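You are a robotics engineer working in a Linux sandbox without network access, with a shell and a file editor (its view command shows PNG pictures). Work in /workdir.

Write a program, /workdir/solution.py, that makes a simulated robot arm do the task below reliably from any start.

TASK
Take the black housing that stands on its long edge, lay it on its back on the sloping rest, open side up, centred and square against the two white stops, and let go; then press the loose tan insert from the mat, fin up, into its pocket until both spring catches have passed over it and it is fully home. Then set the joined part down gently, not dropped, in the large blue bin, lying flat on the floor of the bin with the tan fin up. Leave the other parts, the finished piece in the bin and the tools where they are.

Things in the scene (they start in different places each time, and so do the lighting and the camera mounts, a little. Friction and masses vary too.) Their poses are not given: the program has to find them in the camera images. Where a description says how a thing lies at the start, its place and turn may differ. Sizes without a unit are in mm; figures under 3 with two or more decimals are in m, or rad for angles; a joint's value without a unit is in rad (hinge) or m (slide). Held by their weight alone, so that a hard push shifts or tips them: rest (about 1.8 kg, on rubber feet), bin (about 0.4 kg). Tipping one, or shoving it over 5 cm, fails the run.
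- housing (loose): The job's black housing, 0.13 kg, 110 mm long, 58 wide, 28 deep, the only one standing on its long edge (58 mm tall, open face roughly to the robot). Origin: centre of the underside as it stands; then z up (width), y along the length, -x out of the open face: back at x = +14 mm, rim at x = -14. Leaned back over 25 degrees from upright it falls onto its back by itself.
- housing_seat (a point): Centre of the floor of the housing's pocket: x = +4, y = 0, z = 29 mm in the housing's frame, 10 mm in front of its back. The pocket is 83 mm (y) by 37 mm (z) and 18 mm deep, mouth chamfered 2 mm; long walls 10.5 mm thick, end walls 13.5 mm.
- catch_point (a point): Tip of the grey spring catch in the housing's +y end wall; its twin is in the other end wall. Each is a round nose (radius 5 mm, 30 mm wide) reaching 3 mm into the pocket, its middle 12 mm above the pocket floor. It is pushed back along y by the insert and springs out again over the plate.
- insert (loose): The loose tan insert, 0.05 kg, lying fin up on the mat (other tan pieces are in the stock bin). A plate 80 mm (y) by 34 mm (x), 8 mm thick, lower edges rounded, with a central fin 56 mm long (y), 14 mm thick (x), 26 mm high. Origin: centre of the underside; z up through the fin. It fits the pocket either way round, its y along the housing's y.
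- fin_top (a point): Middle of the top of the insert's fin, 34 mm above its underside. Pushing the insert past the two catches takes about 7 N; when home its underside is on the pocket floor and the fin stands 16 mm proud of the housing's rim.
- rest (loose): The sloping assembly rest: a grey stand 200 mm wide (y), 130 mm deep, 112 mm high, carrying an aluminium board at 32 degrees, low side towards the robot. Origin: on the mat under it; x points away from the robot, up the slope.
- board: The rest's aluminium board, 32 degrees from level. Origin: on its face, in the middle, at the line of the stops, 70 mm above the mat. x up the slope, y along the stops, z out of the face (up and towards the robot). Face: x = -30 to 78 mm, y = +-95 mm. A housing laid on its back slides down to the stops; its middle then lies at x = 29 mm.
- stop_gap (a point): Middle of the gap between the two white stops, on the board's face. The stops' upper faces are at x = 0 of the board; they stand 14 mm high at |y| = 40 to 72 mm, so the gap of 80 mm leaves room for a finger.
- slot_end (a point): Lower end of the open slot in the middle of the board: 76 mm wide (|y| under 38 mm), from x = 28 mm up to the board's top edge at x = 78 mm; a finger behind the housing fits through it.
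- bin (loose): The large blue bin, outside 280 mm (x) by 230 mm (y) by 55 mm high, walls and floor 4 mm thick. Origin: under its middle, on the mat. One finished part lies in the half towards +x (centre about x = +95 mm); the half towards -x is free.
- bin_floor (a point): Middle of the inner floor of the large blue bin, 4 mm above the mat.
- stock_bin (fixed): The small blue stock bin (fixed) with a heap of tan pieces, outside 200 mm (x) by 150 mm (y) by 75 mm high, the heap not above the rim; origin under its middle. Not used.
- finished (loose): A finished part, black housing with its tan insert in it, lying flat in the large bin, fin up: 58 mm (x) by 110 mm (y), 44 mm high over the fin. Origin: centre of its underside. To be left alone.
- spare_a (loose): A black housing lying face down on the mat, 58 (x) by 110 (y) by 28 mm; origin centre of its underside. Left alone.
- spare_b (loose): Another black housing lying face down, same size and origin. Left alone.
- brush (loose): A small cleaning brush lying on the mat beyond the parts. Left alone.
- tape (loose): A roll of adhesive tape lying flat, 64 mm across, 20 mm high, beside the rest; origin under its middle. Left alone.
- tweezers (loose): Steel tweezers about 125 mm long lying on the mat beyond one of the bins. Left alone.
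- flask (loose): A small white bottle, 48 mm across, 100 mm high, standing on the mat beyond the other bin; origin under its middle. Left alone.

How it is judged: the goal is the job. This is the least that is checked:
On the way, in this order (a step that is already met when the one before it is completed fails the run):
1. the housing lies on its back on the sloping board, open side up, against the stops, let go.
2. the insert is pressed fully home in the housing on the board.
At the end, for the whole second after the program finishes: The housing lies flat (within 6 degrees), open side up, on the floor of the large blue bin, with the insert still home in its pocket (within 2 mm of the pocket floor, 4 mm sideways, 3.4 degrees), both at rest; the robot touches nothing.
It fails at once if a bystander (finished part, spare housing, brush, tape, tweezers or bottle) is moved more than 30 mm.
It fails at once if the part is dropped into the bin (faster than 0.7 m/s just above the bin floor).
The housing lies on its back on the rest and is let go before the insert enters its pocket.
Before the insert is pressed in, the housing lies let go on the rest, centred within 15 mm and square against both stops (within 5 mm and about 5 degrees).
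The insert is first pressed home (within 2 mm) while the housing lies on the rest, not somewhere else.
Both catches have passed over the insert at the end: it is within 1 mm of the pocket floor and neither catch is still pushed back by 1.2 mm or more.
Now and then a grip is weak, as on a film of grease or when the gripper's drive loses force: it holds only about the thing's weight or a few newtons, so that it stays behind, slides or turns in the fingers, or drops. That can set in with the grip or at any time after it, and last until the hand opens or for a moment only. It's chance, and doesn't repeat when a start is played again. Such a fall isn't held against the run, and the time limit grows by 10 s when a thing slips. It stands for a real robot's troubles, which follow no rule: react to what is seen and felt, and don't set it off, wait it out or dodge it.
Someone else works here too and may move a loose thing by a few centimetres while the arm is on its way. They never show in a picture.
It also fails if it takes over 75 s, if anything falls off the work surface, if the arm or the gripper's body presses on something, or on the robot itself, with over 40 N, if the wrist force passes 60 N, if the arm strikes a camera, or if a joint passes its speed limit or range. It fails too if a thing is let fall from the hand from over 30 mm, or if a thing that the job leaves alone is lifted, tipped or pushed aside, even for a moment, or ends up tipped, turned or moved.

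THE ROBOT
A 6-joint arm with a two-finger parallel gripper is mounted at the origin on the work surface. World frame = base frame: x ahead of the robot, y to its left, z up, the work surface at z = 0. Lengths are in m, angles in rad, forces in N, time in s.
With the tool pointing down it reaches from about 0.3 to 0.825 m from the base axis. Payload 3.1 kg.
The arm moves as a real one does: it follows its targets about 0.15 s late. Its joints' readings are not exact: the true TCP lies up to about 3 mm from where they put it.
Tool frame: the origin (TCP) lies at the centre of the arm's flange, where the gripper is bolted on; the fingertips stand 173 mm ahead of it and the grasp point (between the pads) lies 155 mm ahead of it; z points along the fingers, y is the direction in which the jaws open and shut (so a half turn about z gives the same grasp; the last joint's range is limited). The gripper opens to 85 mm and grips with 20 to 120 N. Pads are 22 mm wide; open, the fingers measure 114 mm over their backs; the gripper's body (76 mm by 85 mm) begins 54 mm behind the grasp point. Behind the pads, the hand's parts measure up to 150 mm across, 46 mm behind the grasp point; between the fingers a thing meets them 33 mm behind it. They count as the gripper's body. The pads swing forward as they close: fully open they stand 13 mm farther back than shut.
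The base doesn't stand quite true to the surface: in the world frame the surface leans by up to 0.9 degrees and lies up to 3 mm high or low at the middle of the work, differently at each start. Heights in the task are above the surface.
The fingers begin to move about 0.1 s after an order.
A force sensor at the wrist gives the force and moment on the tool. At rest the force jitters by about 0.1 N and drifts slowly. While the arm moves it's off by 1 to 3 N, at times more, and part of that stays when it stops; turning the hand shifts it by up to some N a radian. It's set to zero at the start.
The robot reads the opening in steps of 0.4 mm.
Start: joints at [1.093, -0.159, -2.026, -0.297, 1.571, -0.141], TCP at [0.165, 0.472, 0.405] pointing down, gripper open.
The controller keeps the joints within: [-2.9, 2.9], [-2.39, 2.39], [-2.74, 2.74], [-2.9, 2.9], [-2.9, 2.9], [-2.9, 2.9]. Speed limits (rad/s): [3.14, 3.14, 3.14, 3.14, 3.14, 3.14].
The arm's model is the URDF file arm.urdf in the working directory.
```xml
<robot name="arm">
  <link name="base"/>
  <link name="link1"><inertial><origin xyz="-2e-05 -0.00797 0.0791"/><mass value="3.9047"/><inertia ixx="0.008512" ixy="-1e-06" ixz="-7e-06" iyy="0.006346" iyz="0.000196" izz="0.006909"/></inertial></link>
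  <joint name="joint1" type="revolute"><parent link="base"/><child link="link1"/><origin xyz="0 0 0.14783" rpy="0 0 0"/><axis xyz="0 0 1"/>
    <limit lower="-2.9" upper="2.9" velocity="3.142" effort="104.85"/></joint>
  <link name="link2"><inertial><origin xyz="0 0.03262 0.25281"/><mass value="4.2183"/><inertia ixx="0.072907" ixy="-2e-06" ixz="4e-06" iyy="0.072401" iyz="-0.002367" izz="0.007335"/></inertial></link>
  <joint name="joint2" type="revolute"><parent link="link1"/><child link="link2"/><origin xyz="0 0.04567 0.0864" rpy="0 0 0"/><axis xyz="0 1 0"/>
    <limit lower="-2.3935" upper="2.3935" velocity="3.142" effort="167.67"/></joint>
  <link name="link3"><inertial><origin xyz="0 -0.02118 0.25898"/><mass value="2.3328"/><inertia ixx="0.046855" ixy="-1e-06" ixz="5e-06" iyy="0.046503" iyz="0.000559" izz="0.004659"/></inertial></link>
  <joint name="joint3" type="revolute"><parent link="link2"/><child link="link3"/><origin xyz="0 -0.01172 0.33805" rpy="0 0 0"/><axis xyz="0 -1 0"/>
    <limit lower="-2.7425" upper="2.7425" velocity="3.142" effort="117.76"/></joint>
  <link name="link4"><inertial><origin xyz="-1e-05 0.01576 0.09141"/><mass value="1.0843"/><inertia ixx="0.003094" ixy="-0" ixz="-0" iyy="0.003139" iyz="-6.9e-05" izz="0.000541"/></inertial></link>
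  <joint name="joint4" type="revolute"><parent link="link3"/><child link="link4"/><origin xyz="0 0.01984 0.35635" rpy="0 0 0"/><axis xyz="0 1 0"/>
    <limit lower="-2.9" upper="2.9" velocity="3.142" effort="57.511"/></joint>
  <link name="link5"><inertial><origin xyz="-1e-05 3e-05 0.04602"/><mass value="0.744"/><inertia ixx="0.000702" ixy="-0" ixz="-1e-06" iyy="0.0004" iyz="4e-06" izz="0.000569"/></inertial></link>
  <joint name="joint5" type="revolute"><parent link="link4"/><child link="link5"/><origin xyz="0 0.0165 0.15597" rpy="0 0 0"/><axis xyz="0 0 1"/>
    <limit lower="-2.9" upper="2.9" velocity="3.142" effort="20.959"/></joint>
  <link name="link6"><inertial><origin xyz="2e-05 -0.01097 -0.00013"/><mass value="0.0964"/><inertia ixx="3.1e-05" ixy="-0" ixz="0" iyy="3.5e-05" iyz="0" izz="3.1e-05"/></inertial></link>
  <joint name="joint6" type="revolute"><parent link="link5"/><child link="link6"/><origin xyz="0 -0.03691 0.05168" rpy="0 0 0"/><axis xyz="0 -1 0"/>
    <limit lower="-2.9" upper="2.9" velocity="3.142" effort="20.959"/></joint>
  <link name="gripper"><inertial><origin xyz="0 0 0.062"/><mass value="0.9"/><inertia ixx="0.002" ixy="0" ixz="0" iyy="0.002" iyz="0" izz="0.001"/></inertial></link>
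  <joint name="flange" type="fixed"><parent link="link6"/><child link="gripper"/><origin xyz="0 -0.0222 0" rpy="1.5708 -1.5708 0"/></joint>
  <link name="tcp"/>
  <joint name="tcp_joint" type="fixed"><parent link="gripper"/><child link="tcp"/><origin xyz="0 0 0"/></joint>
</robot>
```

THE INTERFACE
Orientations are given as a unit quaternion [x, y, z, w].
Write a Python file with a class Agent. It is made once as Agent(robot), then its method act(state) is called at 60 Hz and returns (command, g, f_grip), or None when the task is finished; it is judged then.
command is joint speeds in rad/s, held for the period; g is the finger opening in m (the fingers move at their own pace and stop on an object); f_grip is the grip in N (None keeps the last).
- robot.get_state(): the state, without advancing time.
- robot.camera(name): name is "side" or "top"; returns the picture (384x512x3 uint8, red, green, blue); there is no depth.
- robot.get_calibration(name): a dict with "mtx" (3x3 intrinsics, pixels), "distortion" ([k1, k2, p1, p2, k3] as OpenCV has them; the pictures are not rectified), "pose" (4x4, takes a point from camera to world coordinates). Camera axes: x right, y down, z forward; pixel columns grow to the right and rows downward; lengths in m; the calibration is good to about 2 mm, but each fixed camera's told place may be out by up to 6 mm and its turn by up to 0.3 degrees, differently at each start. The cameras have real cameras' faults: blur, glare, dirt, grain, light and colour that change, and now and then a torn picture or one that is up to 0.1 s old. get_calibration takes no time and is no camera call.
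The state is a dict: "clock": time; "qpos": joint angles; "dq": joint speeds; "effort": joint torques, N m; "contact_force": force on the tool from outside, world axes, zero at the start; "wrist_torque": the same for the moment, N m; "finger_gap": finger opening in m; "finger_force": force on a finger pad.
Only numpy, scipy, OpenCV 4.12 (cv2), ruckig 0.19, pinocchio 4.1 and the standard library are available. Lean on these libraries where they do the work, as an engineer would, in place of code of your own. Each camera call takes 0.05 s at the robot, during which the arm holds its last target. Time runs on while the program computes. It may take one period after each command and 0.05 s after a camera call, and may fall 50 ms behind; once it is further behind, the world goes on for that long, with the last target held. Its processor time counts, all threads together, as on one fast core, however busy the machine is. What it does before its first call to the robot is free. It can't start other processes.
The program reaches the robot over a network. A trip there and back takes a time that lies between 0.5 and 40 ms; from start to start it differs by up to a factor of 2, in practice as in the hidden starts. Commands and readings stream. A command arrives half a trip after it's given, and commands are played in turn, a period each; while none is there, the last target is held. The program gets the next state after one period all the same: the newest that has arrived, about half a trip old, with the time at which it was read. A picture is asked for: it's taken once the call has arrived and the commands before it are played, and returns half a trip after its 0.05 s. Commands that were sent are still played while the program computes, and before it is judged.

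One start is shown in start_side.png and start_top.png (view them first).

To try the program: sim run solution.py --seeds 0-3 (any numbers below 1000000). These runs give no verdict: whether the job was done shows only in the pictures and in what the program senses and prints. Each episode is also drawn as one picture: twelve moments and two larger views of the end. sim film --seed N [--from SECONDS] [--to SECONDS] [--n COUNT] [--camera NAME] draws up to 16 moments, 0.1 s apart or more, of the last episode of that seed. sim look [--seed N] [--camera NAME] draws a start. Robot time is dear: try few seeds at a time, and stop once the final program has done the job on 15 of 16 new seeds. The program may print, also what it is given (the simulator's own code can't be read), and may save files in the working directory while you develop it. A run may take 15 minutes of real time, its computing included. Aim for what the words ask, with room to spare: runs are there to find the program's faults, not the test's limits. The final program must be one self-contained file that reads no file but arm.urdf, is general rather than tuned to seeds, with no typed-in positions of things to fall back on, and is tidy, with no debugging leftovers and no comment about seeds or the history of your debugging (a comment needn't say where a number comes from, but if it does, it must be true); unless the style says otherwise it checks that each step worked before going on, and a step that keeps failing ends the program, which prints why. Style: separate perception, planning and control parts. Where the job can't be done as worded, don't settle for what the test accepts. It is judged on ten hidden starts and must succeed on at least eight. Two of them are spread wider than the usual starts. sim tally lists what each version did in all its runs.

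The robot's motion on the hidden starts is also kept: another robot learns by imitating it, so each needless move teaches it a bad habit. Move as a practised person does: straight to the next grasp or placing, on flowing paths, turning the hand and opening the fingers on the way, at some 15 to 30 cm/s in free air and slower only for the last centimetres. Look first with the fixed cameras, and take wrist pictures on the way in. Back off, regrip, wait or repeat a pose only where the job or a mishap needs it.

View /workdir/start_side.png

View /workdir/start_top.png

```bash
cd /workdir; ls -la; cat arm.urdf | head -50; sim --help; nproc; python -V; which python sim
```

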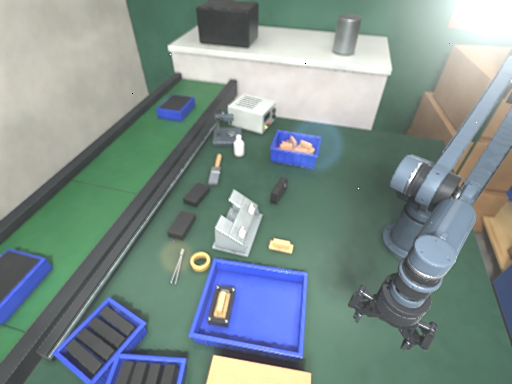

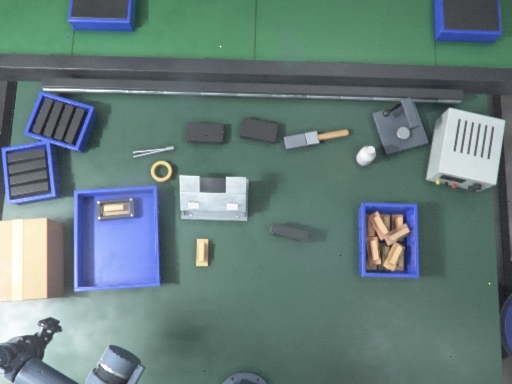

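```text
total 504
drwxr-xr-x  3 agent agent   4096 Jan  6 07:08 .
drwxr-xr-x 23 root  root    4096 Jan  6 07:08 ..
-rw-r--r--  1 agent agent   3039 Jan  1  1970 arm.urdf
drwxr-xr-x  2 agent agent   4096 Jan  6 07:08 pics
-rw-r--r--  1 agent agent 229412 Jan  1  1970 start_side.png
-rw-r--r--  1 agent agent 264434 Jan  1  1970 start_top.png
<robot name="arm">
  <link name="base"/>
  <link name="link1"><inertial><origin xyz="-2e-05 -0.00797 0.0791"/><mass value="3.9047"/><inertia ixx="0.008512" ixy="-1e-06" ixz="-7e-06" iyy="0.006346" iyz="0.000196" izz="0.006909"/></inertial></link>
  <joint name="joint1" type="revolute"><parent link="base"/><child link="link1"/><origin xyz="0 0 0.14783" rpy="0 0 0"/><axis xyz="0 0 1"/>
    <limit lower="-2.9" upper="2.9" velocity="3.142" effort="104.85"/></joint>
  <link name="link2"><inertial><origin xyz="0 0.03262 0.25281"/><mass value="4.2183"/><inertia ixx="0.072907" ixy="-2e-06" ixz="4e-06" iyy="0.072401" iyz="-0.002367" izz="0.007335"/></inertial></link>
  <joint name="joint2" type="revolute"><parent link="link1"/><child link="link2"/><origin xyz="0 0.04567 0.0864" rpy="0 0 0"/><axis xyz="0 1 0"/>
    <limit lower="-2.3935" upper="2.3935" velocity="3.142" effort="167.67"/></joint>
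  <link name="link3"><inertial><origin xyz="0 -0.02118 0.25898"/><mass value="2.3328"/><inertia ixx="0.046855" ixy="-1e-06" ixz="5e-06" iyy="0.046503" iyz="0.000559" izz="0.004659"/></inertial></link>
  <joint name="joint3" type="revolute"><parent link="link2"/><child link="link3"/><origin xyz="0 -0.01172 0.33805" rpy="0 0 0"/><axis xyz="0 -1 0"/>
    <limit lower="-2.7425" upper="2.7425" velocity="3.142" effort="117.76"/></joint>
  <link name="link4"><inertial><origin xyz="-1e-05 0.01576 0.09141"/><mass value="1.0843"/><inertia ixx="0.003094" ixy="-0" ixz="-0" iyy="0.003139" iyz="-6.9e-05" izz="0.000541"/></inertial></link>
  <joint name="joint4" type="revolute"><parent link="link3"/><child link="link4"/><origin xyz="0 0.01984 0.35635" rpy="0 0 0"/><axis xyz="0 1 0"/>
    <limit lower="-2.9" upper="2.9" velocity="3.142" effort="57.511"/></joint>
  <link name="link5"><inertial><origin xyz="-1e-05 3e-05 0.04602"/><mass value="0.744"/><inertia ixx="0.000702" ixy="-0" ixz="-1e-06" iyy="0.0004" iyz="4e-06" izz="0.000569"/></inertial></link>
  <joint name="joint5" type="revolute"><parent link="link4"/><child link="link5"/><origin xyz="0 0.0165 0.15597" rpy="0 0 0"/><axis xyz="0 0 1"/>
    <limit lower="-2.9" upper="2.9" velocity="3.142" effort="20.959"/></joint>
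  <link name="link6"><inertial><origin xyz="2e-05 -0.01097 -0.00013"/><mass value="0.0964"/><inertia ixx="3.1e-05" ixy="-0" ixz="0" iyy="3.5e-05" iyz="0" izz="3.1e-05"/></inertial></link>
  <joint name="joint6" type="revolute"><parent link="link5"/><child link="link6"/><origin xyz="0 -0.03691 0.05168" rpy="0 0 0"/><axis xyz="0 -1 0"/>
    <limit lower="-2.9" upper="2.9" velocity="3.142" effort="20.959"/></joint>
  <link name="gripper"><inertial><origin xyz="0 0 0.062"/><mass value="0.9"/><inertia ixx="0.002" ixy="0" ixz="0" iyy="0.002" iyz="0" izz="0.001"/></inertial></link>
  <joint name="flange" type="fixed"><parent link="link6"/><child link="gripper"/><origin xyz="0 -0.0222 0" rpy="1.5708 -1.5708 0"/></joint>
  <link name="tcp"/>
  <joint name="tcp_joint" type="fixed"><parent link="gripper"/><child link="tcp"/><origin xyz="0 0 0"/></joint>
</robot>usage: sim [-h] {run,look,film,tally} ...

positional arguments:
  {run,look,film,tally}

options:
  -h, --help            show this help message and exit
4
Python 3.13.15
/bin/python
/bin/sim
```

```bash
cd /workdir; for c in run look film tally; do sim $c --help; done; ls pics; python -c "
import cv2
for n in ['top','side']:
    im=cv2.imread(f'start_{n}.png')
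    c=im[100:310,60:340] if n=='top' else im[160:370,140:420]
    cv2.imwrite(f'/tmp/z_{n}.png',cv2.resize(c,None,fx=5,fy=5,interpolation=cv2.INTER_CUBIC))
"; pip list 2>/dev/null
```

View /tmp/z_top.png

View /tmp/z_side.png

```text
usage: sim run [-h] [--seeds SEEDS] [--film] program

positional arguments:
  program

options:
  -h, --help     show this help message and exit
  --seeds SEEDS
  --film
usage: sim look [-h] [--seed SEED] [--camera CAMERA]

options:
  -h, --help       show this help message and exit
  --seed SEED
  --camera CAMERA
usage: sim film [-h] [--seed SEED] [--from START] [--to STOP] [--n N]
                [--camera CAMERA]

options:
  -h, --help       show this help message and exit
  --seed SEED
  --from START
  --to STOP
  --n N
  --camera CAMERA
usage: sim tally [-h] [program]

positional arguments:
  program

options:
  -h, --help  show this help message and exit
```

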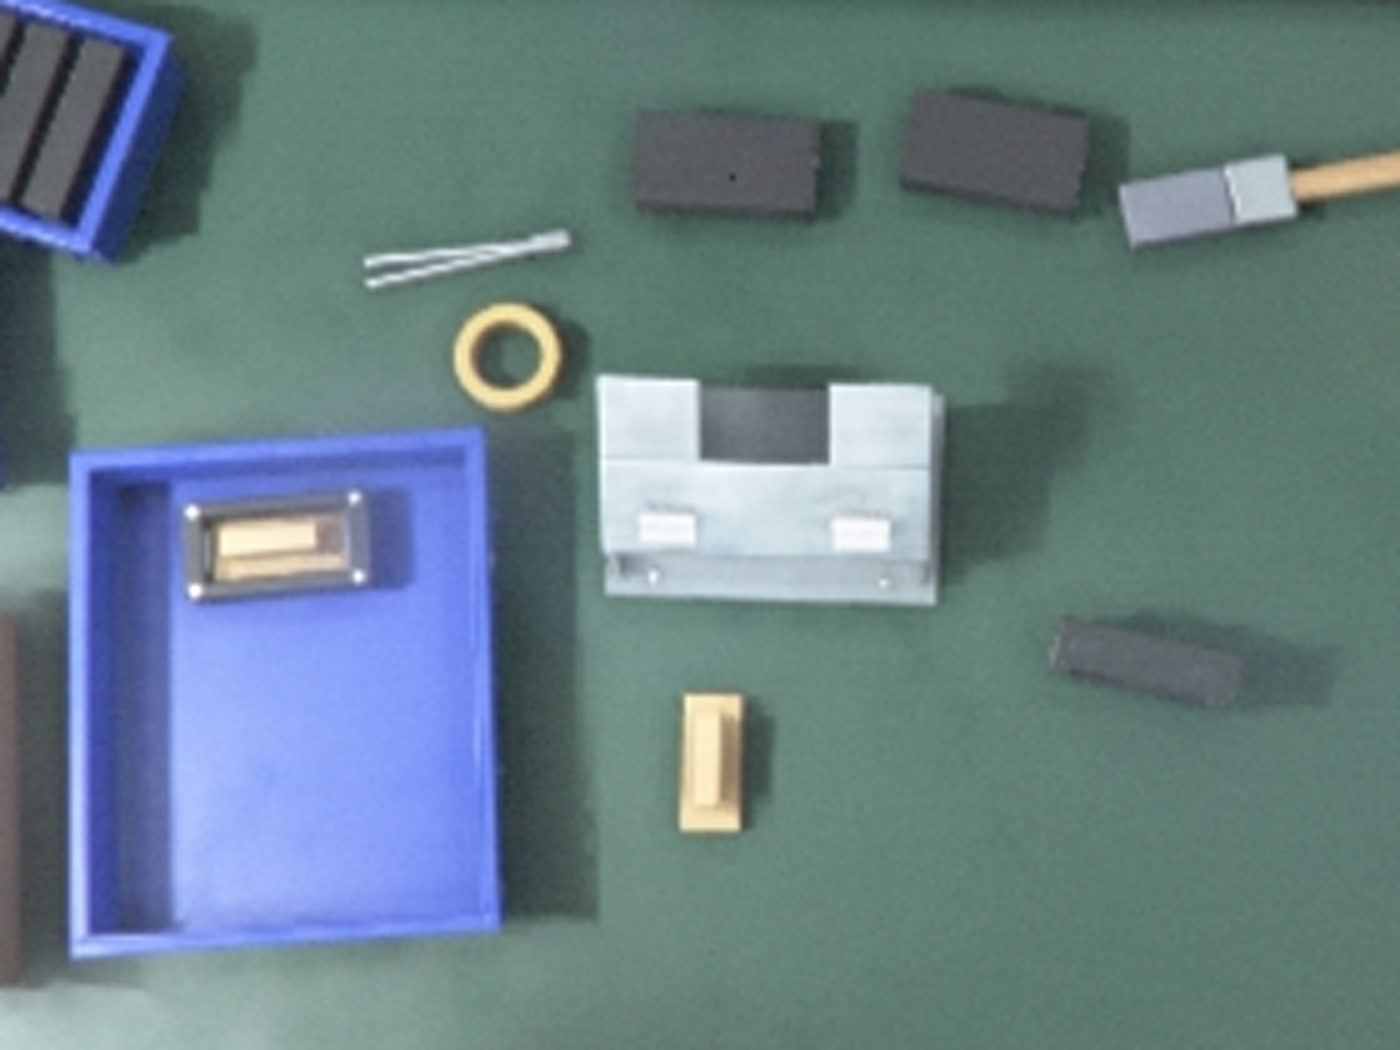

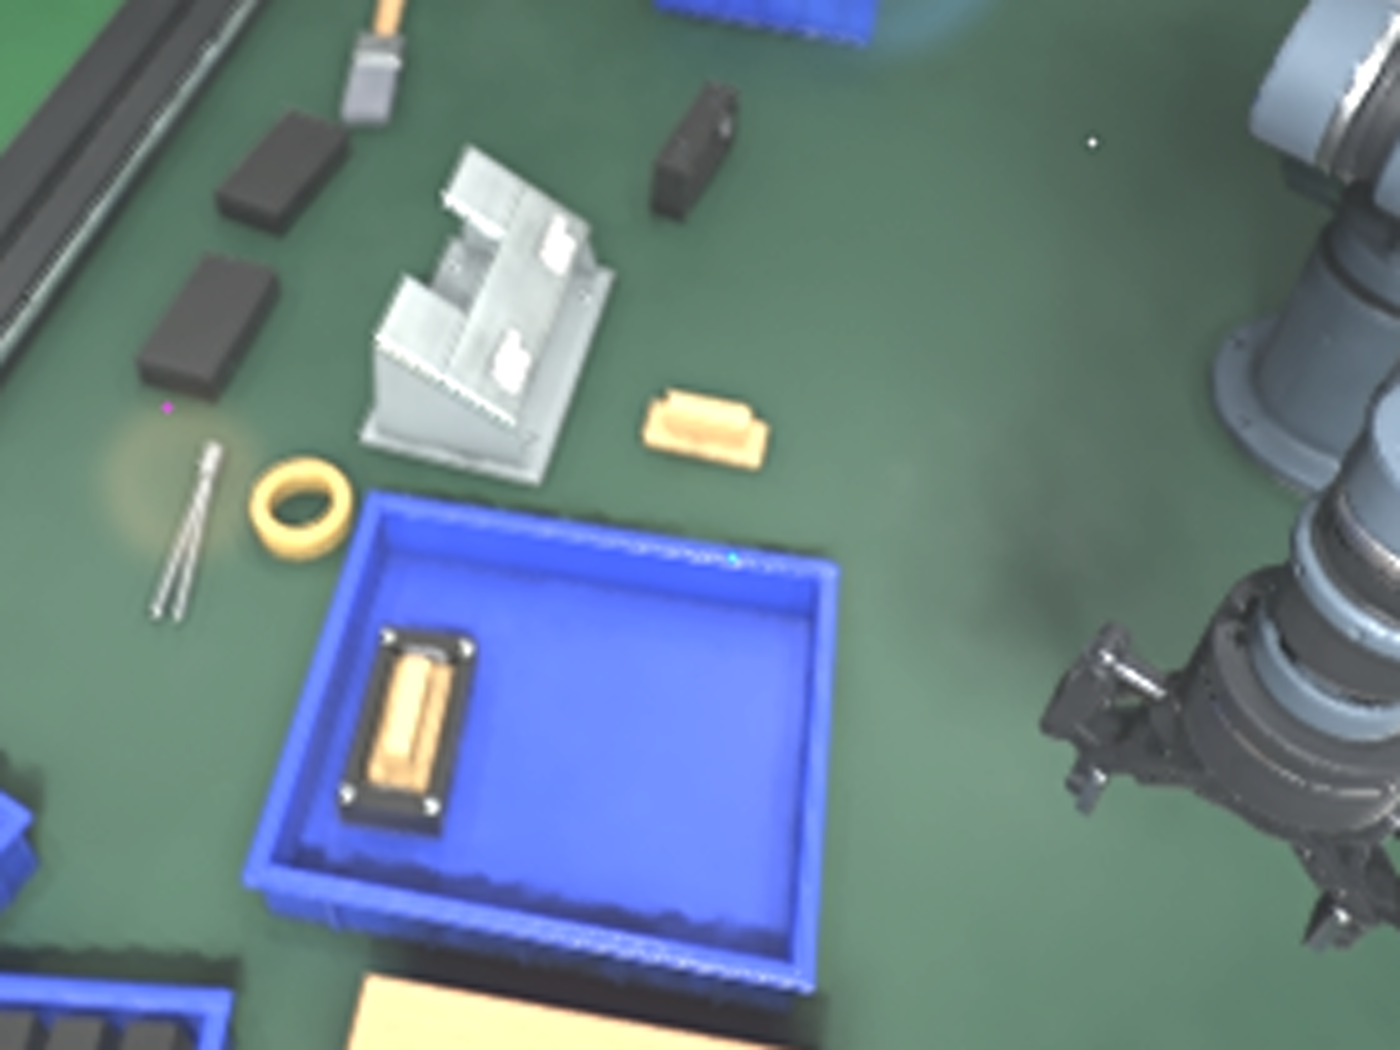

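```bash
cd /workdir; mkdir -p dev/data; cat > dev/grab.py <<'E'
import numpy as np, pickle, time, os, glob
class Agent:
    def __init__(s, robot):
        s.r=robot
    def act(s,state):
        d={'state':state}
        for n in ('top','side'):
            d['cal_'+n]=s.r.get_calibration(n)
            d[n]=[s.r.camera(n) for _ in range(2)]
        print(state, d['cal_top'], d['cal_side'], os.getcwd())
        pickle.dump(d,open(f'dev/data/g{time.time_ns()}.pkl','wb'))
        return None
E
time sim run dev/grab.py --seeds 0-1; ls -la dev/data pics
```

```text
seed 0: ran (1.52 s)
  peaks (forces smoothed over 0.04 s; joint_speed as a share of its limit): {'wrist_N': 1.27, 'joint_speed': 0.01}
  printed:
    {'clock': 0.0, 'qpos': array([ 1.09467251, -0.15327835, -2.03278574, -0.28946444,  1.57351889,
           -0.14100328]), 'dq': array([ 0.00343813,  0.02431543, -0.02714821,  0.01419045, -0.0015512 ,
           -0.00011084]), 'effort': array([-2.30463771e-02, -1.42488132e+01,  1.81961182e+01, -4.46247711e+00,
           -3.99506945e-03,  2.62466944e-03]), 'contact_force': array([0., 0., 0.]), 'wrist_torque': array([-4.45249802e-05, -6.26480696e-04,  3.78964688e-04]), 'finger_force': 0.0, 'finger_gap': 0.08551099999999999} {'mtx': array([[487.04      ,   0.        , 261.47333333],
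           [  0.        , 487.04      , 204.72666667],
           [  0.        ,   0.        ,   1.        ]]), 'distortion': array([-0.0193,  0.    ,  0.    ,  0.    ,  0.    ]), 'pose': array([[-0.00730311, -0.9845094 ,  0.17517962,  0.32083343],
           [-0.99994735,  0.00845289,  0.00581821, -0.0539063 ],
           [-0.00720886, -0.17512791, -0.9845193 ,  1.43488201],
           [ 0.        ,  0.        ,  0.        ,  1.        ]])} {'mtx': array([[304.08,   0.  , 255.58],
           [  0.  , 304.08, 193.74],
           [  0.  ,   0.  ,   1.  ]]), 'distortion': array([0., 0., 0., 0., 0.]), 'pose': array([[-0.96895633, -0.1747196 ,  0.17491907,  0.36251348],
           [-0.24684998,  0.644395  , -0.72375422,  0.78376717],
           [ 0.01373707, -0.744465  , -0.66752015,  0.84157791],
           [ 0.        ,  0.        ,  0.        ,  1.        ]])} /workdir
seed 1: ran (1.52 s)
  peaks (forces smoothed over 0.04 s; joint_speed as a share of its limit): {'wrist_N': 1.31, 'joint_speed': 0.01}
  printed:
    {'clock': 0.0, 'qpos': array([ 1.09774134, -0.15330014, -2.03278133, -0.28948696,  1.57440613,
           -0.14099984]), 'dq': array([ 0.00442679,  0.02450556, -0.02779263,  0.014538  ,  0.00379936,
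            0.00272006]), 'effort': array([-1.95869947e-01, -1.39992463e+01,  1.82424994e+01, -4.45436723e+00,
           -2.78981363e-03,  6.07167340e-03]), 'contact_force': array([0., 0., 0.]), 'wrist_torque': array([0.00726127, 0.00484057, 0.00273613]), 'finger_force': 0.0, 'finger_gap': 0.08551099999999999} {'mtx': array([[487.04      ,   0.        , 261.47333333],
           [  0.        , 487.04      , 204.72666667],
           [  0.        ,   0.        ,   1.        ]]), 'distortion': array([-0.0193,  0.    ,  0.    ,  0.    ,  0.    ]), 'pose': array([[-1.99160152e-02, -9.85248637e-01,  1.69966099e-01,
             3.21031330e-01],
           [-9.99793373e-01,  2.03179760e-02,  6.25760987e-04,
            -3.01575630e-02],
           [-4.06989729e-03, -1.69918517e-01, -9.85449711e-01,
             1.45620355e+00],
           [ 0.00000000e+00,  0.00000000e+00,  0.00000000e+00,
             1.00000000e+00]])} {'mtx': array([[304.08,   0.  , 255.58],
           [  0.  , 304.08, 193.74],
           [  0.  ,   0.  ,   1.  ]]), 'distortion': array([0., 0., 0., 0., 0.]), 'pose': array([[-0.97652977, -0.14130181,  0.1625528 ,  0.37238822],
           [-0.21535225,  0.65320836, -0.72590787,  0.80579008],
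           [-0.00360875, -0.74387676, -0.66830707,  0.84791874],
           [ 0.        ,  0.        ,  0.        ,  1.        ]])} /workdir
2 run
dev/data:
total 4624
drwxr-xr-x 2 agent agent    4096 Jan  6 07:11 .
drwxr-xr-x 3 agent agent    4096 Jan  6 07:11 ..
-rw-r--r-- 1 agent agent 2360865 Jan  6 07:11 g1799219505552332739.pkl
-rw-r--r-- 1 agent agent 2360865 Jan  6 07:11 g1799219506416139310.pkl

pics:
total 8
drwxr-xr-x 2 agent agent 4096 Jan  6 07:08 .
drwxr-xr-x 4 agent agent 4096 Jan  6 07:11 ..

real	0m14.533s
user	0m0.061s
sys	0m0.013s
```

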